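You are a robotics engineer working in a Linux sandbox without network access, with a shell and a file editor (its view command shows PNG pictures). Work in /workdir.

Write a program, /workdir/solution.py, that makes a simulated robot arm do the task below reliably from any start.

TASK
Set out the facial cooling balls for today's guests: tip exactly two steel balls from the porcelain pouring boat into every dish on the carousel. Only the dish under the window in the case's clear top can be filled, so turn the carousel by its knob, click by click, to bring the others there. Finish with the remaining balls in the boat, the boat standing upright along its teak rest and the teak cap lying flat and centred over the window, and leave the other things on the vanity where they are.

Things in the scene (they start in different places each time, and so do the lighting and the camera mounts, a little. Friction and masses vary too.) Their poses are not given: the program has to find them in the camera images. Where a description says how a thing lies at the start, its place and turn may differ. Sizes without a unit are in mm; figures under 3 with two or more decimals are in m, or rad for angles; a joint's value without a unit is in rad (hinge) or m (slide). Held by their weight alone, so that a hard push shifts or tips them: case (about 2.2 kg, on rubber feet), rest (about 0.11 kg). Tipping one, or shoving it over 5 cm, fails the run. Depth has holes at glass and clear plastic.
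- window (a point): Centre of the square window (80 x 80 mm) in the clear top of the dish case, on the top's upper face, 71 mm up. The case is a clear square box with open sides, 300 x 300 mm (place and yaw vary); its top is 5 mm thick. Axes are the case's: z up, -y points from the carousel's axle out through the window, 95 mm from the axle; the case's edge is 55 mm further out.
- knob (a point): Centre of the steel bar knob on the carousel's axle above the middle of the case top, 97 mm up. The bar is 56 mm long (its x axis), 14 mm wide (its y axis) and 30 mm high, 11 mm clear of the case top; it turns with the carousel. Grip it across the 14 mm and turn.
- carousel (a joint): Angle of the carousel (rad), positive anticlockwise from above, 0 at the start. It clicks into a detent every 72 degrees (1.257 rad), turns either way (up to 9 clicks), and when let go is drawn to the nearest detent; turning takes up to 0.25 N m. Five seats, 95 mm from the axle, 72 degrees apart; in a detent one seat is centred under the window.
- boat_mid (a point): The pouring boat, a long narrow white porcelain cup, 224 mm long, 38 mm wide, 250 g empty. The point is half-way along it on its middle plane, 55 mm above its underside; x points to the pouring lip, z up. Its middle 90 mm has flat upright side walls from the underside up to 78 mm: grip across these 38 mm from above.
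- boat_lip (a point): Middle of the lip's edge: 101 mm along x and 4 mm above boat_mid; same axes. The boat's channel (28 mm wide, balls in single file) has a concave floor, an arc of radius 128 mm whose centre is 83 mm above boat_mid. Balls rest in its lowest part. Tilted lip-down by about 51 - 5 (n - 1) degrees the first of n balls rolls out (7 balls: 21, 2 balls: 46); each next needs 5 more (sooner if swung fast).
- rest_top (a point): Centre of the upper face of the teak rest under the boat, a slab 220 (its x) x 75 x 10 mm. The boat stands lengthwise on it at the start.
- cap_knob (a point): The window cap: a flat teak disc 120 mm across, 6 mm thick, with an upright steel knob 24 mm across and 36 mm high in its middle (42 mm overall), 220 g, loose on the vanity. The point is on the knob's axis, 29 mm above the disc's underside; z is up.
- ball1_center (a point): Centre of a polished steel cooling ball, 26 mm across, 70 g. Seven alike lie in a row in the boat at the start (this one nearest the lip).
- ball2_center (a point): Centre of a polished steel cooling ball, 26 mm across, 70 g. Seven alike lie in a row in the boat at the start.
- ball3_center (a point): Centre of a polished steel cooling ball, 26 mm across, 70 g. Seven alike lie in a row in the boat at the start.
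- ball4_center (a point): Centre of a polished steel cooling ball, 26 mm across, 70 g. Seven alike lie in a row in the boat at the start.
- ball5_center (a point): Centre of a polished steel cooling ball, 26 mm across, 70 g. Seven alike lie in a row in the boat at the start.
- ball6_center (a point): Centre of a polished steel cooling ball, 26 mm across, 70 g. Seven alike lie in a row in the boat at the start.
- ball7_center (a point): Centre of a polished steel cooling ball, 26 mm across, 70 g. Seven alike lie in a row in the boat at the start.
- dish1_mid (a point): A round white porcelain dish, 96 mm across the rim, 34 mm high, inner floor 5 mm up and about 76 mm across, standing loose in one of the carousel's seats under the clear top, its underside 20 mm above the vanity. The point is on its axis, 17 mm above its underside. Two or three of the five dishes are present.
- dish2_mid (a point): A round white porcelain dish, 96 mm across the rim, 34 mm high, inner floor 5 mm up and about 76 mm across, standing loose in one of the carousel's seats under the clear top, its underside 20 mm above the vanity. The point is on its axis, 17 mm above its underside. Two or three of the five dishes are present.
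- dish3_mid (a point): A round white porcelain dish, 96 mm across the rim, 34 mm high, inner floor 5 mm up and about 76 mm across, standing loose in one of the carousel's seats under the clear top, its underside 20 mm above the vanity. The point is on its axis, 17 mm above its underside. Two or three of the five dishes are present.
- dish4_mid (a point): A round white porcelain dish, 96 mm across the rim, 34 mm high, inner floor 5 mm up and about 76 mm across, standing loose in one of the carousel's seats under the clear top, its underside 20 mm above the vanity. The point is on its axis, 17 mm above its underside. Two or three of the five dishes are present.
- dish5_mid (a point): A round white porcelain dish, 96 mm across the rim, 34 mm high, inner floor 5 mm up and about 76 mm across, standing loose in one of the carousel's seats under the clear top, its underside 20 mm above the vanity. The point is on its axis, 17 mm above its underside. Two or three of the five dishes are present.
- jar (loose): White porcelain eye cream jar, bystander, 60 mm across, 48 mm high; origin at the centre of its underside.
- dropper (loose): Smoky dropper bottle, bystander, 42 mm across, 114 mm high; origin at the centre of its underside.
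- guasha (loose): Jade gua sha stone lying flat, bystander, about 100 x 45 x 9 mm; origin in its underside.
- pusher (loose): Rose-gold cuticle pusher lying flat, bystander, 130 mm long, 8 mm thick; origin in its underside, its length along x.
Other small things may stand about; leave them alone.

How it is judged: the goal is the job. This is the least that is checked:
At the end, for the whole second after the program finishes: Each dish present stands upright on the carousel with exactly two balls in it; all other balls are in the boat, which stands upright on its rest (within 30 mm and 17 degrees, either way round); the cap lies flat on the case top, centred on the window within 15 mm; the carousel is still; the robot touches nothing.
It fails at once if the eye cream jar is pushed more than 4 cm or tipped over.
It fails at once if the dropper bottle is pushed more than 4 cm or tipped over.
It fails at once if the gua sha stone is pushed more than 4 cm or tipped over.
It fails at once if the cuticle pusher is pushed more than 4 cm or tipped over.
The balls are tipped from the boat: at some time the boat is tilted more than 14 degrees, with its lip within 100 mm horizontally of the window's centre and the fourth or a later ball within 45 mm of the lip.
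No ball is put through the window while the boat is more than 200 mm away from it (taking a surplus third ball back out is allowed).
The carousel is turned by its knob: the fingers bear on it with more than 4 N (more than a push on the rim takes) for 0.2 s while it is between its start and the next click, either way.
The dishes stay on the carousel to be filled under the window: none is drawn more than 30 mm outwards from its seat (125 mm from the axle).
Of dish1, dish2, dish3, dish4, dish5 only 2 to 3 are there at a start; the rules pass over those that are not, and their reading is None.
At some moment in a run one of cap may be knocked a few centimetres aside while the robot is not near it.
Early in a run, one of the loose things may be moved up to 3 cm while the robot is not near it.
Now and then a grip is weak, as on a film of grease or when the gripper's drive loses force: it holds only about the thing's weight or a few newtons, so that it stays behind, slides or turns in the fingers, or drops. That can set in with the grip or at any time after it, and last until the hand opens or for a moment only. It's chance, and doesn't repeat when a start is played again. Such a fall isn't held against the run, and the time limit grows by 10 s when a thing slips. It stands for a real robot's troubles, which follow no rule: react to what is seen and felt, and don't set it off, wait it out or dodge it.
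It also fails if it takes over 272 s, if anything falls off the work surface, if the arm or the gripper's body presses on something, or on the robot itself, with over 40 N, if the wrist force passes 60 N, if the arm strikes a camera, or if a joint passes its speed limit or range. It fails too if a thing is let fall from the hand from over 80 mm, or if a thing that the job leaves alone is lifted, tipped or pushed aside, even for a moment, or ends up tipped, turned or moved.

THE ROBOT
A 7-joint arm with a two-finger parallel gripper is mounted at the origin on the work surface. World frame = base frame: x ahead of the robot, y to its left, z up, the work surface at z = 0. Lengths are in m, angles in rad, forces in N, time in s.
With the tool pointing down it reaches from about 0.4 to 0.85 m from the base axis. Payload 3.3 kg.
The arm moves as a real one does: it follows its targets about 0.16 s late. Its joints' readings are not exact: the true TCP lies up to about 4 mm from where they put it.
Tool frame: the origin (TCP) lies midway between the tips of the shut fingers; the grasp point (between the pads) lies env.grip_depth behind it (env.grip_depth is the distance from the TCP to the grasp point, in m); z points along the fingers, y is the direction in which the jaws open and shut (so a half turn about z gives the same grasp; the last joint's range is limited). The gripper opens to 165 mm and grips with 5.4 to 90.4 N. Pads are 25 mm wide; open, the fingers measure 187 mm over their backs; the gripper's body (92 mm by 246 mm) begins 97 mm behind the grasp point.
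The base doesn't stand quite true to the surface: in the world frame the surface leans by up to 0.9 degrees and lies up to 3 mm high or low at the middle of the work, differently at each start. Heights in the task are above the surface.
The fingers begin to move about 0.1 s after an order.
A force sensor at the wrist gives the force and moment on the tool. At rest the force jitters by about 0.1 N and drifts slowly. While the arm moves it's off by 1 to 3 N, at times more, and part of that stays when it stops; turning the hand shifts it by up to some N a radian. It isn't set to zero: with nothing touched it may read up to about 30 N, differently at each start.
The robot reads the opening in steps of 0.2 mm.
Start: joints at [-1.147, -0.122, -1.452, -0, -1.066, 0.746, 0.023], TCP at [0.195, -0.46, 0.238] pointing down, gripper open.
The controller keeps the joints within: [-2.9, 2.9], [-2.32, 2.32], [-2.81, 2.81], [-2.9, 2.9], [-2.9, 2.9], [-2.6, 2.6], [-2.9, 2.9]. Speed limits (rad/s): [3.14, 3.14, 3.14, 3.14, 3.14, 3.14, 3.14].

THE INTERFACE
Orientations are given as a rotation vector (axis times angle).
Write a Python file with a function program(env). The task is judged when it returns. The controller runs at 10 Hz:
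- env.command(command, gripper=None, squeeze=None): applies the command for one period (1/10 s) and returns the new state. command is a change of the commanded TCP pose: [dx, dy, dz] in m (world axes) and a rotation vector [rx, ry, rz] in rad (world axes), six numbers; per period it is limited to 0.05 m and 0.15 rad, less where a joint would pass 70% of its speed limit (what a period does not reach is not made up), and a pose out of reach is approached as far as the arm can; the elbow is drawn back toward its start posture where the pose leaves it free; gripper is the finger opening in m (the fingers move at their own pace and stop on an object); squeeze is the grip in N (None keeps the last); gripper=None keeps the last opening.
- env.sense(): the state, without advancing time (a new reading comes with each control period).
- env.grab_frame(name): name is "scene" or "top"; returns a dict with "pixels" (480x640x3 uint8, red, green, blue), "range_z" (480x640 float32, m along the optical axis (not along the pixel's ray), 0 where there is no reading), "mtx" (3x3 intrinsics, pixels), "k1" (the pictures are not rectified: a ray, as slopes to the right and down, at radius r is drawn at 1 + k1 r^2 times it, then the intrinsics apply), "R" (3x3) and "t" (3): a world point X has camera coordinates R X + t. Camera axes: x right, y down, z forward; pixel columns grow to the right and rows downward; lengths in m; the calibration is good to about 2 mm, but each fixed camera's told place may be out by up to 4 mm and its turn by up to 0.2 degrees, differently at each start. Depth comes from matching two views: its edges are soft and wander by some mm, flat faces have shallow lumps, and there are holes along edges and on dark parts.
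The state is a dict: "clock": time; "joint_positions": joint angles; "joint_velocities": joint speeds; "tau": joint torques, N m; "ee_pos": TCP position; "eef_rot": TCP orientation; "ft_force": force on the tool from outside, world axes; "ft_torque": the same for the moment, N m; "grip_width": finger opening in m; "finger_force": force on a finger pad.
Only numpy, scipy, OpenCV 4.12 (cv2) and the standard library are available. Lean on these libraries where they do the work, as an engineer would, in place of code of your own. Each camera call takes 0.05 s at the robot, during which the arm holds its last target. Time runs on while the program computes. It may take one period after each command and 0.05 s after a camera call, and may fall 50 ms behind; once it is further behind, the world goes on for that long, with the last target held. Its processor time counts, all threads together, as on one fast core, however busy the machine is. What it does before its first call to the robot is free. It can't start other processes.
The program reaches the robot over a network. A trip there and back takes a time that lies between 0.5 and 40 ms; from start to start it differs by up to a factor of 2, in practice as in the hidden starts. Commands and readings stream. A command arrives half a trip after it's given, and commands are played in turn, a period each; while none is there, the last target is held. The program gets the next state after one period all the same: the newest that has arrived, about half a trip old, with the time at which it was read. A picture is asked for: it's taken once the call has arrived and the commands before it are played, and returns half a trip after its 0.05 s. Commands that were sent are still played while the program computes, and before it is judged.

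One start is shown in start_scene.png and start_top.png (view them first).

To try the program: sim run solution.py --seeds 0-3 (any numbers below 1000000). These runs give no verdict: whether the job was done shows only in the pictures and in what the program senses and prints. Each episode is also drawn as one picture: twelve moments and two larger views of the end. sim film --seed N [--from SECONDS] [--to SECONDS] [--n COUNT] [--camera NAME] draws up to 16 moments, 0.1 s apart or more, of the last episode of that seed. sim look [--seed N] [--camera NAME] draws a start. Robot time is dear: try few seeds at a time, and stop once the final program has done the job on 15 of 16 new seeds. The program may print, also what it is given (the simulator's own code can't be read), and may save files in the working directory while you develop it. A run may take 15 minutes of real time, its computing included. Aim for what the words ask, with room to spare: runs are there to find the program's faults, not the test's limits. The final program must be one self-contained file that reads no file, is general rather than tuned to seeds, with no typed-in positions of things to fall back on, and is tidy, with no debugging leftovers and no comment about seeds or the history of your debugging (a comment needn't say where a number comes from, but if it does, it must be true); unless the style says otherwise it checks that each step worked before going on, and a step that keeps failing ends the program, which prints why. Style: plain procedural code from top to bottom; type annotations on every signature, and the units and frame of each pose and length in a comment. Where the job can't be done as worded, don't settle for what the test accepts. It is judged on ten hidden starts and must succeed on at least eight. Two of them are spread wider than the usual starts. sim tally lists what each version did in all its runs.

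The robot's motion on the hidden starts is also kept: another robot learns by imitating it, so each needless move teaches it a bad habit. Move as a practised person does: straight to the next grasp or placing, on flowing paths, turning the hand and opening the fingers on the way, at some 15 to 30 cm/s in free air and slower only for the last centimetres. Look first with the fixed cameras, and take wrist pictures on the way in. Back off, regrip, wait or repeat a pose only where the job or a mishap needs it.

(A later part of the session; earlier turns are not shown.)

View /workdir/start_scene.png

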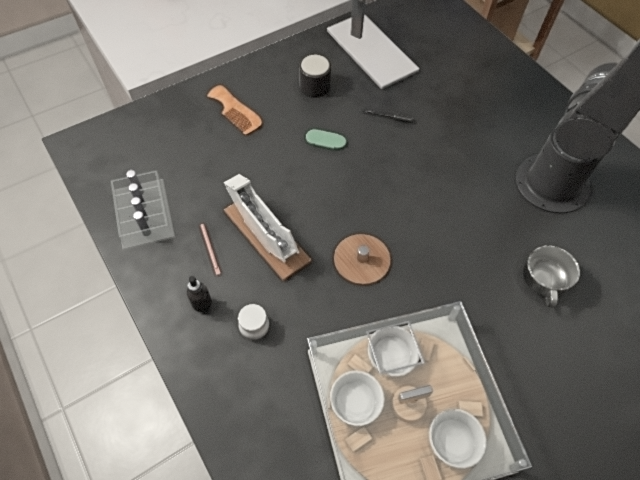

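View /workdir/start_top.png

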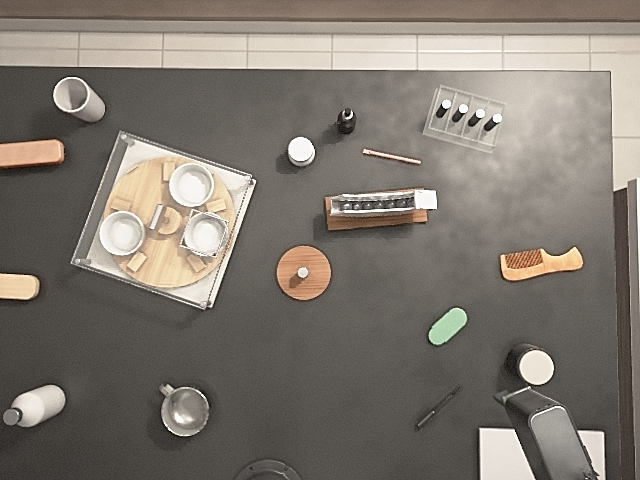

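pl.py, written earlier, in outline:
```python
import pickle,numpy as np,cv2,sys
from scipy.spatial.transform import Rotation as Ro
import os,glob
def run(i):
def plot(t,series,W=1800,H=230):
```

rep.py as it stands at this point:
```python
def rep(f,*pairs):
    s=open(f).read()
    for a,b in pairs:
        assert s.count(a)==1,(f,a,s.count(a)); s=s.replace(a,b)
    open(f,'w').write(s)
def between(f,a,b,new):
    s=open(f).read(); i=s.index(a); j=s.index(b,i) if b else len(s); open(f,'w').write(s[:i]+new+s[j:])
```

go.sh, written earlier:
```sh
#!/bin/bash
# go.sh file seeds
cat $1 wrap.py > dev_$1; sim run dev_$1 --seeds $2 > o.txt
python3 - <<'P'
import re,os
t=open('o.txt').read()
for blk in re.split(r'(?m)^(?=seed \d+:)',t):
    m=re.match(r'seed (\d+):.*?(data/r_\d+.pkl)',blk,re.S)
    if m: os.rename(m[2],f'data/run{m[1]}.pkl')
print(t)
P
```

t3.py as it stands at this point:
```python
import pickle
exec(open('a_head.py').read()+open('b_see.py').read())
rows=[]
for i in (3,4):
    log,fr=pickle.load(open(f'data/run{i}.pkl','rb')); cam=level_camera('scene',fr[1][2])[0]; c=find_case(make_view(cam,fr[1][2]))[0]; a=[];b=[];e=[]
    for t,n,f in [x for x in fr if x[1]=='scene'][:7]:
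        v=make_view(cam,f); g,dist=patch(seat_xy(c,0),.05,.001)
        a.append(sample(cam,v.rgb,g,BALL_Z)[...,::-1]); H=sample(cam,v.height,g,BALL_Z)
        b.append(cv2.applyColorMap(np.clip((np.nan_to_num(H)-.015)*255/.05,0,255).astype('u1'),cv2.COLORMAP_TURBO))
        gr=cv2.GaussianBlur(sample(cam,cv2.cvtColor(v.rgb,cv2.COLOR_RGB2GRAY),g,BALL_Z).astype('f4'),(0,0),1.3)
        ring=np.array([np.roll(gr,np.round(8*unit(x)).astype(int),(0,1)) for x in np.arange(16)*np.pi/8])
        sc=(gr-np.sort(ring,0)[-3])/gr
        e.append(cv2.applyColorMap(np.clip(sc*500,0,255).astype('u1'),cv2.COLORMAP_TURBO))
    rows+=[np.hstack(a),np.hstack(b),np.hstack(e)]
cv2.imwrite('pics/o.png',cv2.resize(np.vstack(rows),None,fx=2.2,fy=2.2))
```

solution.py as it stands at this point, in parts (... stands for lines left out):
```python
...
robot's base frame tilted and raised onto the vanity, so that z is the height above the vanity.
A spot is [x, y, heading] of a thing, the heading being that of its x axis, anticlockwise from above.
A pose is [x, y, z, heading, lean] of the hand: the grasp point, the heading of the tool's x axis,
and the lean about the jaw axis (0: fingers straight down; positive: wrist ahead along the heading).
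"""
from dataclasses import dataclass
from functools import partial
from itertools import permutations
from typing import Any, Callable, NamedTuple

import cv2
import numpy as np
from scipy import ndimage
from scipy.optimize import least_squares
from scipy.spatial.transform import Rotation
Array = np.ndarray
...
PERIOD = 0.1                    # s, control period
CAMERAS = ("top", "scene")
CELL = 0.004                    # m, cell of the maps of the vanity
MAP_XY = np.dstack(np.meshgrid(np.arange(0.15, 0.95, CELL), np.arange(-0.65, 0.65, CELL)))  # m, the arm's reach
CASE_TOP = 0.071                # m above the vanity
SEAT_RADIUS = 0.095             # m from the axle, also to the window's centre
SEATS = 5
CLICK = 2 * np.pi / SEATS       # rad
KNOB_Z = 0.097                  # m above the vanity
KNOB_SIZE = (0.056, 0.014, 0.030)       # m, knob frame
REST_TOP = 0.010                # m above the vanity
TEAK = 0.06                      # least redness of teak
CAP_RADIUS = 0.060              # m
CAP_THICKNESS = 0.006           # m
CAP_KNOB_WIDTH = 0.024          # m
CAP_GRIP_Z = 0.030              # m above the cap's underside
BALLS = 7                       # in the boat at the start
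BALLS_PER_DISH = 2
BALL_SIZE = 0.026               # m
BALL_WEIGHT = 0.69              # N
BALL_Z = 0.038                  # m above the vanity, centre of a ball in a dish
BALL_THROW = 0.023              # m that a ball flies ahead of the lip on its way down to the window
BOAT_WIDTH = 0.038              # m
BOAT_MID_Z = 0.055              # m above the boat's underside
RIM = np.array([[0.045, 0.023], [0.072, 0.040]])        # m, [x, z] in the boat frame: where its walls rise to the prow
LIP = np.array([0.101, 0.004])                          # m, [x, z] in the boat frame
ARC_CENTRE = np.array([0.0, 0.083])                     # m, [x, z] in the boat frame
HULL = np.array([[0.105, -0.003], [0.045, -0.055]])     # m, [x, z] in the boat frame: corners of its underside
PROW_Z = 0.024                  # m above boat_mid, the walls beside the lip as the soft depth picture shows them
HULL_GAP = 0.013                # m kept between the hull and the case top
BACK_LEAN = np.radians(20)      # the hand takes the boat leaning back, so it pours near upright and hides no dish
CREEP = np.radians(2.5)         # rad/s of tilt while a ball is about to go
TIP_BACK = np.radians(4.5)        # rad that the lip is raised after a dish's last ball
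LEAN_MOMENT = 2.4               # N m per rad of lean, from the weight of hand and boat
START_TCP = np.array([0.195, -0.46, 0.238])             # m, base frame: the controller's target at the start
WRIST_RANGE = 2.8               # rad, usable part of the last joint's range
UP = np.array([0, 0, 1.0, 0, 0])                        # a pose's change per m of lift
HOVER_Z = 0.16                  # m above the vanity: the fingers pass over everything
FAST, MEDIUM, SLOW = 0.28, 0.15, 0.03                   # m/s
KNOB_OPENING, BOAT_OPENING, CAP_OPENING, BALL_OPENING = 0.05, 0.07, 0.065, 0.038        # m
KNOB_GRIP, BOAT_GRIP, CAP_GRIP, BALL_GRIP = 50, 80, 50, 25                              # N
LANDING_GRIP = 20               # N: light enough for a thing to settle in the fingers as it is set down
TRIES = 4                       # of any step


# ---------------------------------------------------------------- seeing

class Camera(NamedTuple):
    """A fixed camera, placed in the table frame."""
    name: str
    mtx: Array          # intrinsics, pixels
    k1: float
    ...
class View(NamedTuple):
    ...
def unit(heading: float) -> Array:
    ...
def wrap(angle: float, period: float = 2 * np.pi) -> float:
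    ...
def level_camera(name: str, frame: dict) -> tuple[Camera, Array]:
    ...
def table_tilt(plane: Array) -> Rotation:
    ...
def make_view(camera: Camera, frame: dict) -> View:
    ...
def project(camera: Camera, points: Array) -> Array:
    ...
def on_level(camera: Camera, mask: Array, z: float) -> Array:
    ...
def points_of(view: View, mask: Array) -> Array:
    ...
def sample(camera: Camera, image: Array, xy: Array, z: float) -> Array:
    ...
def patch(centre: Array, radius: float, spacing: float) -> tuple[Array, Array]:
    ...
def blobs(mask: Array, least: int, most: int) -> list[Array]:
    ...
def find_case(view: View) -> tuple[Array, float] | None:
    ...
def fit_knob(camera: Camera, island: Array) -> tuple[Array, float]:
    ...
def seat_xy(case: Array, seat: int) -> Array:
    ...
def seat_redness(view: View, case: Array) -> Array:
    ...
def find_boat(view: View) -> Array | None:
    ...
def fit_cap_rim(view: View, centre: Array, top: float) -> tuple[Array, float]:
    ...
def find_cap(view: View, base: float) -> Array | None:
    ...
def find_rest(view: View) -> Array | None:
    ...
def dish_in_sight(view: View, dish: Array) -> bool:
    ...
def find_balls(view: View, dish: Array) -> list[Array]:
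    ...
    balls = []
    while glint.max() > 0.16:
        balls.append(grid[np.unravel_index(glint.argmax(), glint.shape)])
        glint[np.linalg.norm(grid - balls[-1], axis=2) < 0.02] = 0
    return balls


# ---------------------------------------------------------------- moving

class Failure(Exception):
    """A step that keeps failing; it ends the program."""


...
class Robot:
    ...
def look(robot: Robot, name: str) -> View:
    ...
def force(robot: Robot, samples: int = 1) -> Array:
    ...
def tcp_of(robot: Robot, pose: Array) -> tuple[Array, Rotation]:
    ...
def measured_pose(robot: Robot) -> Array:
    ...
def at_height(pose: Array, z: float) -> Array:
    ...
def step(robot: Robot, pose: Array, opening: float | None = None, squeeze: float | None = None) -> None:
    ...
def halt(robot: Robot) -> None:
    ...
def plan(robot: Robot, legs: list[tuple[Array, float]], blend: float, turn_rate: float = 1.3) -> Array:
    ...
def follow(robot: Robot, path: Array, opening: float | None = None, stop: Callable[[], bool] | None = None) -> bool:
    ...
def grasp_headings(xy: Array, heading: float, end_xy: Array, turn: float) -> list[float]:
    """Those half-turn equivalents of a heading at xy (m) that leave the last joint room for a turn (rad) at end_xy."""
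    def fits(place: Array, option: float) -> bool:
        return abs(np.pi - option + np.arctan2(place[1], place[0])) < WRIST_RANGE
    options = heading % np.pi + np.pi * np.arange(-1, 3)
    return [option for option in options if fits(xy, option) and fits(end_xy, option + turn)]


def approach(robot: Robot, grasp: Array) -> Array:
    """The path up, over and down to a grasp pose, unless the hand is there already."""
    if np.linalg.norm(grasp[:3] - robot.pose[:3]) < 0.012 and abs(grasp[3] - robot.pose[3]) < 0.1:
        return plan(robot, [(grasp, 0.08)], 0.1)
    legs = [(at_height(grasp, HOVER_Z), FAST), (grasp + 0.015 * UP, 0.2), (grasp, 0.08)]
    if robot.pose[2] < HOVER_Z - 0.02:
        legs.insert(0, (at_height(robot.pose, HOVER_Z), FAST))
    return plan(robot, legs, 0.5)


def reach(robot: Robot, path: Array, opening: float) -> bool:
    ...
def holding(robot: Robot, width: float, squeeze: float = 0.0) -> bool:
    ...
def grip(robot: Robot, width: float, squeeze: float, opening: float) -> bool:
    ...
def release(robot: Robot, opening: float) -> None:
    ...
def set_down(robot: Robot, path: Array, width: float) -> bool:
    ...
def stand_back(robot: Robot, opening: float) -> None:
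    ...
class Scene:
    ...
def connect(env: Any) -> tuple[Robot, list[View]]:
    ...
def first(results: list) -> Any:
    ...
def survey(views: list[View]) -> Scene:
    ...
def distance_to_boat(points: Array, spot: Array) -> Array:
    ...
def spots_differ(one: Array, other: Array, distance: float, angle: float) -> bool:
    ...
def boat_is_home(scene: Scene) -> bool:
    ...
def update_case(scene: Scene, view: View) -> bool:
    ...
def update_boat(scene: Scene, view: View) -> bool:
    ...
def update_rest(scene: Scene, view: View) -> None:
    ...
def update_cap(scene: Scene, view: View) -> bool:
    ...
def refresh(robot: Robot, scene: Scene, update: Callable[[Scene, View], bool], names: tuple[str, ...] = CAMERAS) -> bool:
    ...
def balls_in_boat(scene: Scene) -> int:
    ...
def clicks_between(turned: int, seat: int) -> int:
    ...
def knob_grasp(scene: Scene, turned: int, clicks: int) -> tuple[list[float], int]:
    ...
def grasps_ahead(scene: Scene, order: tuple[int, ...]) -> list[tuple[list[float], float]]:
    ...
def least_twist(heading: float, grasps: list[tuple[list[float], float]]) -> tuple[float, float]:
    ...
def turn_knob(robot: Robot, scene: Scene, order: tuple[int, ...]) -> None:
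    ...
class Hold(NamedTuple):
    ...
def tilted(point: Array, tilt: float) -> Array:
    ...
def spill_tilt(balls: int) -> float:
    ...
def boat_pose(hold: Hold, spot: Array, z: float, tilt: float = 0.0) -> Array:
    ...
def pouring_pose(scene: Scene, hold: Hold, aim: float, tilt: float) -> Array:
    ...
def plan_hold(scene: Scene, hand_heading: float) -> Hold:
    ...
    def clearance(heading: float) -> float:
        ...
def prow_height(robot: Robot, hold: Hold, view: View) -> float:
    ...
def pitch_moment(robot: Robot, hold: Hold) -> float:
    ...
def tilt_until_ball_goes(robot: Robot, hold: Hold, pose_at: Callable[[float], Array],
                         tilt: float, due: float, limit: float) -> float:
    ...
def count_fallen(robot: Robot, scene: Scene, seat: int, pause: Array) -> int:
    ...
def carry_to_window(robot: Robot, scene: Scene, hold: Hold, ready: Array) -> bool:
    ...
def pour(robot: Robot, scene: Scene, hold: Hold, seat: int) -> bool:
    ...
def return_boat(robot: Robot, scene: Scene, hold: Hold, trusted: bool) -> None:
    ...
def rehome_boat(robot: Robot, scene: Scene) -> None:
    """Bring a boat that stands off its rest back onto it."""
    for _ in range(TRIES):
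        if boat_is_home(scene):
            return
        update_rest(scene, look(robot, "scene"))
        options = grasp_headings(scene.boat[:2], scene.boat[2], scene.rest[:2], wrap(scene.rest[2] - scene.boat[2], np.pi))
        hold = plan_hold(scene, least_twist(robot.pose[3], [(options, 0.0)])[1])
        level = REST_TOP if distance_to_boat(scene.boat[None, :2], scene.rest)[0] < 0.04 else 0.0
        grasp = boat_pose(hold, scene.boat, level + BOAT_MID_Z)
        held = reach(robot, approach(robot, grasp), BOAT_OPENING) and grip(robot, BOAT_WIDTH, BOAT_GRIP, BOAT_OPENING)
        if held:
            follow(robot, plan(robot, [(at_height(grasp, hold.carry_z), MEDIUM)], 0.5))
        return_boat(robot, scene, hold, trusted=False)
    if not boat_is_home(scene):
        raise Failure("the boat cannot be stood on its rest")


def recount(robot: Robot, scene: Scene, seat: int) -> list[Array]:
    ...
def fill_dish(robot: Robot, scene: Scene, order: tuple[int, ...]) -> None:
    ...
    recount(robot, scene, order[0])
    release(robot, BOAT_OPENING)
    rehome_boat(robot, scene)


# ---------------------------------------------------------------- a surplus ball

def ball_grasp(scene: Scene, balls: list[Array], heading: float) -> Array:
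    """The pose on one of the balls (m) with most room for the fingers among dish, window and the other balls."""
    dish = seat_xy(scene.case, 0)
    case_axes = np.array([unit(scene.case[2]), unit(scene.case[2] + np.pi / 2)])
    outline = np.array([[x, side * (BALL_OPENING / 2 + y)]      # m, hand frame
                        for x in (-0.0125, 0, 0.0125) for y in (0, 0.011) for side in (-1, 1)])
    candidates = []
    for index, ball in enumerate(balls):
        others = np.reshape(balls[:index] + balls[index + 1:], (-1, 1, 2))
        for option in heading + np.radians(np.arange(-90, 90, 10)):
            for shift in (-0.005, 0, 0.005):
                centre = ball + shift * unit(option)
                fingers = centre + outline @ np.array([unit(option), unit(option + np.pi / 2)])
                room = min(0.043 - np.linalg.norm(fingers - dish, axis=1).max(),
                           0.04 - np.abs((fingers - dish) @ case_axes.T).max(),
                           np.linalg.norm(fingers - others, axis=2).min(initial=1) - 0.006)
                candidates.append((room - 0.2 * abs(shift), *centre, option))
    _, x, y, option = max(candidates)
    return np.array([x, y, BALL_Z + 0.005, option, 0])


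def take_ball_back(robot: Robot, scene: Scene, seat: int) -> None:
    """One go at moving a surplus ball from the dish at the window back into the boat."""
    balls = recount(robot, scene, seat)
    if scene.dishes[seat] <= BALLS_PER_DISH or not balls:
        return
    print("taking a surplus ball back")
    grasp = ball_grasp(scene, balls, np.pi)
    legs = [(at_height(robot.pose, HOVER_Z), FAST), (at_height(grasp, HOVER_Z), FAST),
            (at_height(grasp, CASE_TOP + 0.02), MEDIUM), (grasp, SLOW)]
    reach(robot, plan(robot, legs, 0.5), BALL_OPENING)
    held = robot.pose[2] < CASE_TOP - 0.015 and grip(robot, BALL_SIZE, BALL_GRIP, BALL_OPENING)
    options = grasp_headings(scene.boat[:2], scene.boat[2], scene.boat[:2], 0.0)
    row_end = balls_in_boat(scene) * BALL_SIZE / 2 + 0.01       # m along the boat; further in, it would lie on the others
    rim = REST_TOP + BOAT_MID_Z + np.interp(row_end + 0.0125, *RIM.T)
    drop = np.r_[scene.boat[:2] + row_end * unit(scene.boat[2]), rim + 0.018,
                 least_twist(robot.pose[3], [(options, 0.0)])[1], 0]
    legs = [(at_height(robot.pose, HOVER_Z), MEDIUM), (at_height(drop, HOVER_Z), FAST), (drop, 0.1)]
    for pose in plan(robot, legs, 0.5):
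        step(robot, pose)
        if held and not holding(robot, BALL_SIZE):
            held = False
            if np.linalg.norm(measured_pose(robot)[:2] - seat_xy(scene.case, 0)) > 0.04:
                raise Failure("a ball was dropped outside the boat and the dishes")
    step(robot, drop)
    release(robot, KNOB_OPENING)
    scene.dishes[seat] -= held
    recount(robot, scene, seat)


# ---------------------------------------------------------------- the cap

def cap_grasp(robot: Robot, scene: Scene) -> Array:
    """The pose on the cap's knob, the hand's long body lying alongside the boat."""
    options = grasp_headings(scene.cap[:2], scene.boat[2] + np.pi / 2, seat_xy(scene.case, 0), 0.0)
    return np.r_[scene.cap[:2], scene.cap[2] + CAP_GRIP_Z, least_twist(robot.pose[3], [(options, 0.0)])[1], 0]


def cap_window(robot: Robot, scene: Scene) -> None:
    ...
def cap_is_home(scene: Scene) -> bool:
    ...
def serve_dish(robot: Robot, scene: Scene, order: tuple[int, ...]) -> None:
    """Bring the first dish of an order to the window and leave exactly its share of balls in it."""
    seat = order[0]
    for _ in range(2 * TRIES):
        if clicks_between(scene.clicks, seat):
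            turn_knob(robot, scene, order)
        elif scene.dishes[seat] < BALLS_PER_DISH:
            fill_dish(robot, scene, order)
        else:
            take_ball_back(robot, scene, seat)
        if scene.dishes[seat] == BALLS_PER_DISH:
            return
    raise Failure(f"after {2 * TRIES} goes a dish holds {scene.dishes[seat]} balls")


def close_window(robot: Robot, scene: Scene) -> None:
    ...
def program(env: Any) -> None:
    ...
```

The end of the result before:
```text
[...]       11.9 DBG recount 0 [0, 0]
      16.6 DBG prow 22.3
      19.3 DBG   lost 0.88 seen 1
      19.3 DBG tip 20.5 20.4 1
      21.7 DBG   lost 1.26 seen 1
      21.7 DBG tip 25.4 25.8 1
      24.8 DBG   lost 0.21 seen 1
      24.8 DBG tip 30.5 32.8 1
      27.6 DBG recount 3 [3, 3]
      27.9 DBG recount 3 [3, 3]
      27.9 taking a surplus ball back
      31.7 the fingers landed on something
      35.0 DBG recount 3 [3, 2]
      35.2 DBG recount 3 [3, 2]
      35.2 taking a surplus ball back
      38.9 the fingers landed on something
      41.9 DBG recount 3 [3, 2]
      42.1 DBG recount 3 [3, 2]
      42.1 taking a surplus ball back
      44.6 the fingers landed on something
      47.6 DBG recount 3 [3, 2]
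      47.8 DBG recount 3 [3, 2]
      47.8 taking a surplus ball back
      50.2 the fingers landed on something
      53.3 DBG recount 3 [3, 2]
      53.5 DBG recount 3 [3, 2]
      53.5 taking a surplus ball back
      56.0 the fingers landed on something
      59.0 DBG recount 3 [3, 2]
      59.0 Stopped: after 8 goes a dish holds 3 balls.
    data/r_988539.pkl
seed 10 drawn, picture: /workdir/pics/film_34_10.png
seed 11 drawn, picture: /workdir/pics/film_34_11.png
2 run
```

```bash
cd /workdir; cat > t7.py <<'E'
import sys
from pl import run
exec(open('solution.py').read())
np.set_printoptions(precision=1,suppress=True,linewidth=200)
ims=[]
for i,ts in ((11,(27.9,35.2,42.1)),(10,(23.4,)),(14,(19.6,))):
    log,fr=run(i); T=np.array([l['clock'] for l in log])
    class E:
        grip_depth=.0115
        def grab_frame(s,n): return [f for t,m,f in fr if m==n][0]
        def sense(s): return log[0]
    r,W=connect(E()); sc=survey(W)
    for t0 in ts:
        for n in CAMERAS[::-1]:
            v=make_view(r.cameras[n],[f for t,m,f in fr if m==n and t<t0+.1][-1]); update_case(sc,v)
        d=seat_xy(sc.case,0); best=None
        for l in log:
            if t0+1.5<l['clock']<t0+5.2:
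                r.states.append(l); p=measured_pose(r); F=l['ft_force']-log[0]['ft_force']
                if np.linalg.norm(F)>4: print(i,round(l['clock'],1),(p[:2]-d)*1000,round(p[2]*1000),F,round(l['grip_width']*1000))
                if best is None or p[2]<best[2]: best=p
        for n in CAMERAS:
            v=make_view(r.cameras[n],[f for t,m,f in fr if m==n and t<t0+.1][-1]); g,_=patch(d,.06,.00033)
            im=sample(v.camera,v.rgb,g,.04)[...,::-1].copy(); px=lambda x:tuple(((x-d+.06)/.00033).astype(int).tolist())
            for b in find_balls(v,d): cv2.circle(im,px(b),39,(0,0,255))
            for s in(-1,1): cv2.polylines(im,[np.array([px(best[:2]+x*unit(best[3])+s*y*unit(best[3]+np.pi/2)) for x,y in((-.0125,.019),(.0125,.019),(.0125,.03),(-.0125,.03))])],True,(0,255,0))
            cv2.polylines(im,[np.array([px(d+.0566*unit(sc.case[2]+np.pi/4+k*np.pi/2)) for k in range(4)])],True,(255,0,0)); ims.append(im)
cv2.imwrite('pics/o.png',np.vstack([np.hstack(ims[0::2]),np.hstack(ims[1::2])]))
E
python3 t7.py
```

View /workdir/pics/o.png

```text
11 31.7 [ 5.  18.4] 58 [ 0.2 -0.3 14.3] 38
11 31.8 [ 6.6 19.7] 58 [ 1.4 -1.3 15.3] 38
11 31.9 [ 7.  20.7] 58 [ 0.3  0.1 14.4] 38
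11 32.0 [ 6.7 20.4] 59 [-0.4  0.6 10.8] 38
11 32.1 [ 6.  19.3] 59 [-0.   0.4  6.1] 38
11 38.9 [  3.3 -19.4] 80 [-0.8 -0.2 10.4] 38
11 39.0 [  3.4 -19.4] 80 [-2.4 -0.6 17.9] 38
11 39.1 [  3.4 -19.4] 80 [-2.7  0.1 17. ] 38
11 39.2 [  3.4 -19.4] 80 [-1.6  0.  12.5] 38
11 39.3 [  3.4 -19.4] 80 [-0.5  0.1  6.7] 38
11 44.6 [  3.4 -19.4] 80 [-1.9 -0.9 12.3] 38
11 44.7 [  3.5 -19.5] 80 [-3.2 -0.9 19.8] 38
11 44.8 [  3.6 -19.6] 80 [-3.2  0.  17.9] 38
11 44.9 [  3.5 -19.6] 80 [-2.4 -0.4 12.9] 38
11 45.0 [  3.5 -19.6] 80 [-1.2 -0.2  6.9] 38
10 28.1 [  0.6 -18. ] 55 [0.3 1.4 4.3] 38
10 28.2 [  1.7 -17.8] 53 [1.1 1.8 4.8] 38
10 28.4 [  0.  -18.1] 47 [0.3 2.4 5.9] 38
10 28.5 [  0.4 -18. ] 46 [0.5 2.4 8.4] 38
```

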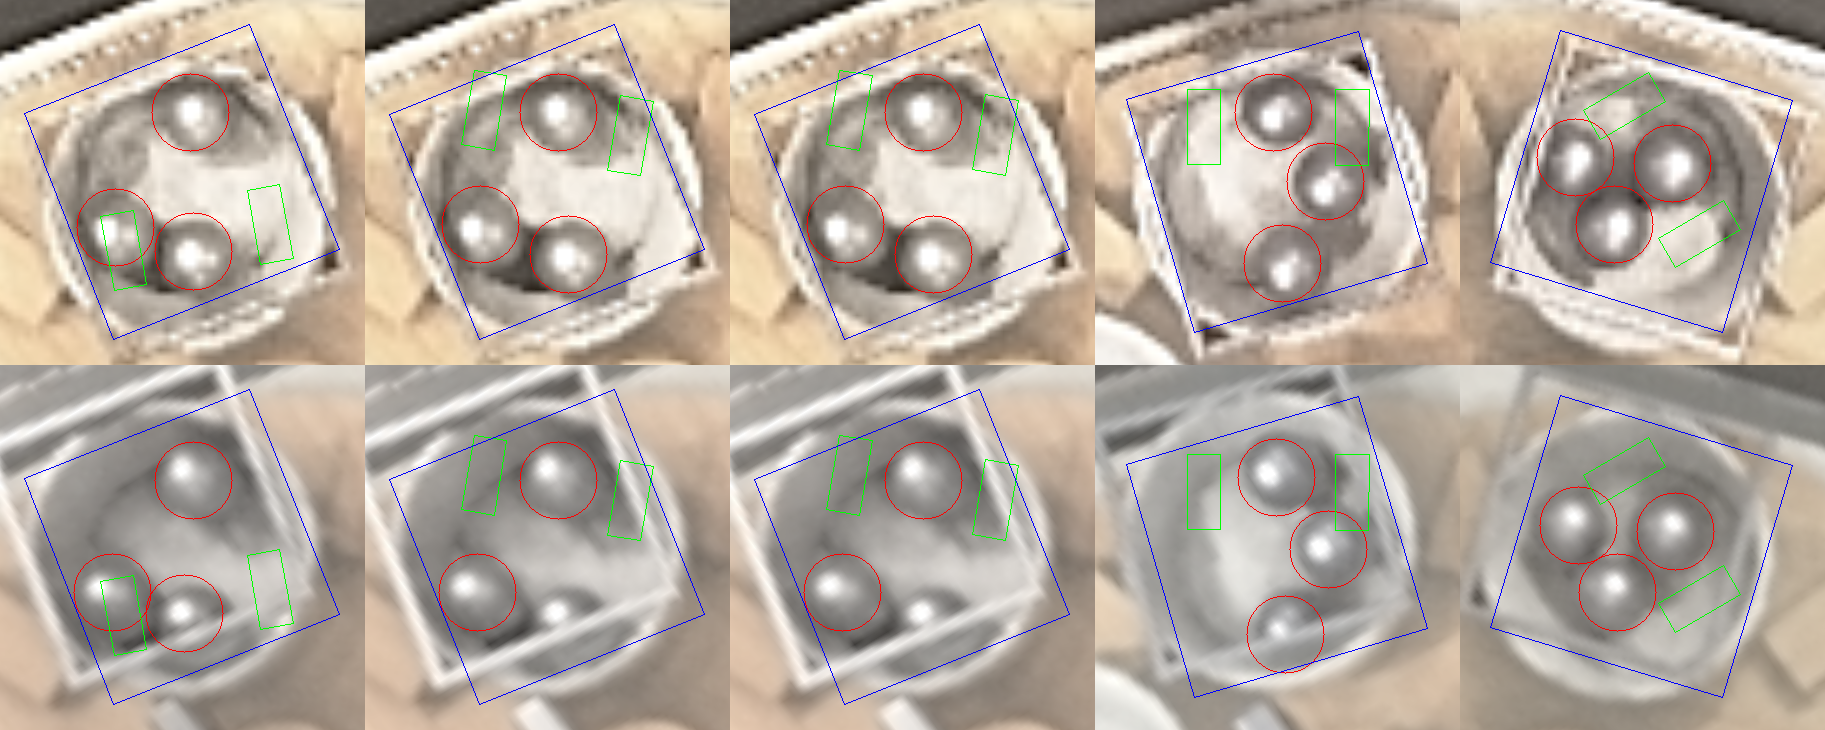

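```bash
cd /workdir; python3 - <<'E'
from rep import *
between('d_task.py','def ball_grasp','# ------------------------------------------------------------'+'---- the cap','''def ball_grasp(scene: Scene, balls: list[Array], tried: list[Array]) -> Array:
    """The untried pose on one of the balls (m) with most room for the fingers among dish, window and other balls."""
    dish = seat_xy(scene.case, 0)
    case_axes = np.array([unit(scene.case[2]), unit(scene.case[2] + np.pi / 2)])
    outline = np.array([[x, side * (BALL_OPENING / 2 + y)]      # m, tool frame: the fingers' tips
                        for x in (-0.0125, 0, 0.0125) for y in (0, 0.011) for side in (-1, 1)])
    candidates = []
    for index, heading, shift in product(range(len(balls)), np.radians(np.arange(90, 270, 10)), (-0.008, 0, 0.008)):
        others = np.reshape(balls[:index] + balls[index + 1:], (-1, 1, 2))
        centre = balls[index] + shift * unit(heading)
        fingers = centre + outline @ np.array([unit(heading), unit(heading + np.pi / 2)])
        room = min(0.043 - np.linalg.norm(fingers - dish, axis=1).max(),
                   0.04 - np.abs((fingers - dish) @ case_axes.T).max(),
                   np.linalg.norm(fingers - others, axis=2).min(initial=1) - 0.01)
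        if all(spots_differ(np.r_[centre, heading], pose[[0, 1, 3]], 0.01, np.radians(25)) for pose in tried):
            candidates.append((room - 0.2 * abs(shift), *centre, heading))
    _, x, y, heading = max(candidates)
    return np.array([x, y, BALL_Z + 0.005, heading, 0])


def pick_ball(robot: Robot, scene: Scene, grasp: Array) -> bool:
    """Reach in through the middle of the window to a grasp pose and grip the ball there."""
    entry = np.r_[(grasp[:2] + seat_xy(scene.case, 0)) / 2, grasp[2:]]
    legs = [(at_height(robot.pose, HOVER_Z), FAST), (at_height(entry, HOVER_Z), FAST),
            (at_height(entry, CASE_TOP + 0.022), MEDIUM), (at_height(entry, CASE_TOP), SLOW),
            (at_height(grasp, CASE_TOP - 0.004), SLOW), (grasp, SLOW)]
    reach(robot, plan(robot, legs, 0.4), BALL_OPENING)
    return robot.pose[2] < BALL_Z + 0.018 and grip(robot, BALL_SIZE, BALL_GRIP, BALL_OPENING)


def drop_in_boat(robot: Robot, scene: Scene, held: bool) -> bool:
    """Go from the dish to the boat and let go at the end of its row of balls. True if a ball was held all the way."""
    row_end = balls_in_boat(scene) * BALL_SIZE / 2 + 0.01       # m along the boat; further in it would lie on the others
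    rim = REST_TOP + BOAT_MID_Z + np.interp(row_end + 0.0125, *RIM.T)
    heading = nearest_heading(robot, scene.boat[:2], scene.boat[2], scene.boat[:2], 0.0)
    drop = np.r_[scene.boat[:2] + row_end * unit(scene.boat[2]), rim + 0.018, heading, 0]
    window = seat_xy(scene.case, 0)
    legs = [(np.r_[(robot.pose[:2] + window) / 2, CASE_TOP + 0.03, robot.pose[3:]], 0.1),
            (np.r_[window, HOVER_Z, robot.pose[3:]], MEDIUM), (at_height(drop, HOVER_Z), FAST), (drop, 0.1)]
    for pose in np.vstack([plan(robot, legs, 0.5), drop]):
        step(robot, pose)
        if held and not holding(robot, BALL_SIZE):
            held = False
            if np.linalg.norm(measured_pose(robot)[:2] - window) > 0.04:
                raise Failure("a ball was dropped outside the boat and the dishes")
    release(robot, BALL_SIZE + 0.025)
    return held


def take_balls_back(robot: Robot, scene: Scene, seat: int) -> None:
    """Move surplus balls from the dish at the window back into the boat."""
    tried: list[Array] = []
    while True:
        balls = recount(robot, scene, seat)
        if scene.dishes[seat] <= BALLS_PER_DISH:
            return
        if not balls or len(tried) == 2 * TRIES:
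            raise Failure("a surplus ball cannot be taken out of its dish")
        print("taking a surplus ball back")
        tried.append(ball_grasp(scene, balls, tried))
        scene.dishes[seat] -= drop_in_boat(robot, scene, pick_ball(robot, scene, tried[-1]))


''')
rep('a_head.py',("import permutations","import permutations, product"))
rep('c_move.py',('def approach','''def nearest_heading(robot: Robot, xy: Array, heading: float, end_xy: Array, turn: float) -> float:
    """Of the grasp_headings (rad), the one nearest to the hand's."""
    options = grasp_headings(xy, heading, end_xy, turn)
    if not options:
        raise Failure("the wrist cannot turn far enough for a grasp")
    return min(options, key=lambda option: abs(option - robot.pose[3]))


def approach'''))
rep('d_task.py',("            take_ball_back(robot","            take_balls_back(robot"),
('''        options = grasp_headings(scene.boat[:2], scene.boat[2], scene.rest[:2], wrap(scene.rest[2] - scene.boat[2], np.pi))
        hold = plan_hold(scene, least_twist(robot.pose[3], [(options, 0.0)])[1])
''','''        turn = wrap(scene.rest[2] - scene.boat[2], np.pi)
        hold = plan_hold(scene, nearest_heading(robot, scene.boat[:2], scene.boat[2], scene.rest[:2], turn))
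'''),
('''    options = grasp_headings(scene.cap[:2], scene.boat[2] + np.pi / 2, seat_xy(scene.case, 0), 0.0)
    return np.r_[scene.cap[:2], scene.cap[2] + CAP_GRIP_Z, least_twist(robot.pose[3], [(options, 0.0)])[1], 0]''',
'''    heading = nearest_heading(robot, scene.cap[:2], scene.boat[2] + np.pi / 2, seat_xy(scene.case, 0), 0.0)
    return np.r_[scene.cap[:2], scene.cap[2] + CAP_GRIP_Z, heading, 0]'''))
E
cat a_head.py b_see.py c_move.py d_task.py > solution.py
cat solution.py - > i3.py <<'E'

# inject: surplus in the first dish; boat dropped on the way back after the second
_pour=pour; _n=[0]; _k=[99]
def pour(robot,scene,hold,seat):
    global BALLS_PER_DISH
    _n[0]+=1
    if _n[0]==1: BALLS_PER_DISH=3
    r=_pour(robot,scene,hold,seat); BALLS_PER_DISH=2
    if _n[0]==2: _k[0]=0
    return r
_step=step
def step(robot,pose,opening=None,squeeze=None):
    _k[0]+=1
    if _k[0]==9: opening=.046
    _step(robot,pose,opening,squeeze)
E
./go.sh i3.py 11-12
```

```text
seed 11: ran (78.03 s, 0.15 s of it while the program computed)
  peaks (forces smoothed over 0.04 s; joint_speed as a share of its limit): {'wrist_N': 22.21, 'joint_speed': 0.55}
  printed:
       0.2 DBG [0.5444 0.1986 1.194 ] (4, 1, 2) [ 0.6245 -0.2459  1.5643] [ 0.4951 -0.129   0.    ]
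      12.5 DBG prow 22.1
      15.7 DBG   lost 1.04 seen 2
      15.7 DBG tip 20.5 21.9 2
      17.9 DBG   lost 0.65 seen 1
      17.9 DBG tip 30.5 29.5 1
      20.8 DBG recount 3 [3, 3]
      21.0 DBG recount 3 [3, 3]
      21.0 taking a surplus ball back
      24.9 the fingers landed on something
      28.4 DBG recount 3 [3, 3]
      28.4 taking a surplus ball back
      32.1 the fingers landed on something
      35.4 DBG recount 3 [3, 3]
      35.4 taking a surplus ball back
      38.5 the fingers landed on something
      41.9 DBG recount 3 [3, 3]
      41.9 taking a surplus ball back
      45.3 the fingers landed on something
      48.6 DBG recount 3 [3, 3]
      48.6 taking a surplus ball back
      52.1 the fingers landed on something
      55.6 DBG recount 3 [3, 3]
      55.6 taking a surplus ball back
      59.0 the fingers landed on something
      62.3 DBG recount 3 [3, 3]
      62.3 taking a surplus ball back
      66.4 the fingers landed on something
      69.8 DBG recount 3 [3, 3]
      69.8 taking a surplus ball back
      73.2 the fingers landed on something
      76.5 DBG recount 3 [3, 3]
      76.5 Stopped: a surplus ball cannot be taken out of its dish.
    data/r_988539.pkl
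seed 12: ran (84.33 s, 0.17 s of it while the program computed)
  peaks (forces smoothed over 0.04 s; joint_speed as a share of its limit): {'wrist_N': 19.93, 'joint_speed': 0.53}
  printed:
       0.2 DBG [0.5574 0.2286 1.3159] (0, 4, 2) [ 0.5665 -0.2148  1.7408] [ 0.3795 -0.2316  0.    ]
       3.6 the grip on the boat gave way
       4.5 DBG recount 0 [0, 0]
       6.4 the grip on the boat gave way
       7.4 the boat left the hand
       8.9 DBG recount 0 [0, 0]
      13.5 DBG prow 22.9
      15.6 DBG   lost -0.16 seen 0
      16.1 DBG   lost -0.06 seen 0
      16.1 DBG tip 20.5 18.9 0
      19.8 DBG   lost 0.56 seen 1
      19.8 DBG tip 20.5 26.6 1
      24.5 DBG   lost 1.48 seen 2
      24.5 DBG tip 25.5 32.4 2
      27.2 DBG recount 3 [3, 3]
      27.5 DBG recount 3 [3, 3]
      27.5 taking a surplus ball back
      35.5 DBG recount 2 [2, 2]
      46.5 DBG prow 25.1
      48.7 DBG   lost 0.77 seen 1
      48.7 DBG tip 30.5 29.1 1
      51.3 DBG   lost 0.95 seen 1
      51.3 DBG tip 34.1 35.0 1
      54.0 DBG recount 2 [2, 2]
      66.4 DBG prow 23.0
      68.6 DBG   lost 0.52 seen 1
      68.6 DBG tip 40.5 39.1 1
      71.5 DBG   lost 0.87 seen 1
      71.5 DBG tip 44.1 46.0 1
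      74.4 DBG recount 2 [2, 2]
      76.2 DBG cap before [ 0.4015 -0.1995  0.    ]
      76.3 DBG cap after True [ 0.4015 -0.1995  0.    ]
      82.7 DBG cap [0.0003 0.0005]
      82.8 DBG boat [0. 0. 0.]
      82.8 Done: 3 dishes filled, the boat on its rest, the window capped.
    data/r_1264216.pkl
seed 11 drawn, picture: /workdir/pics/film_36_11.png
seed 12 drawn, picture: /workdir/pics/film_36_12.png
2 run
```

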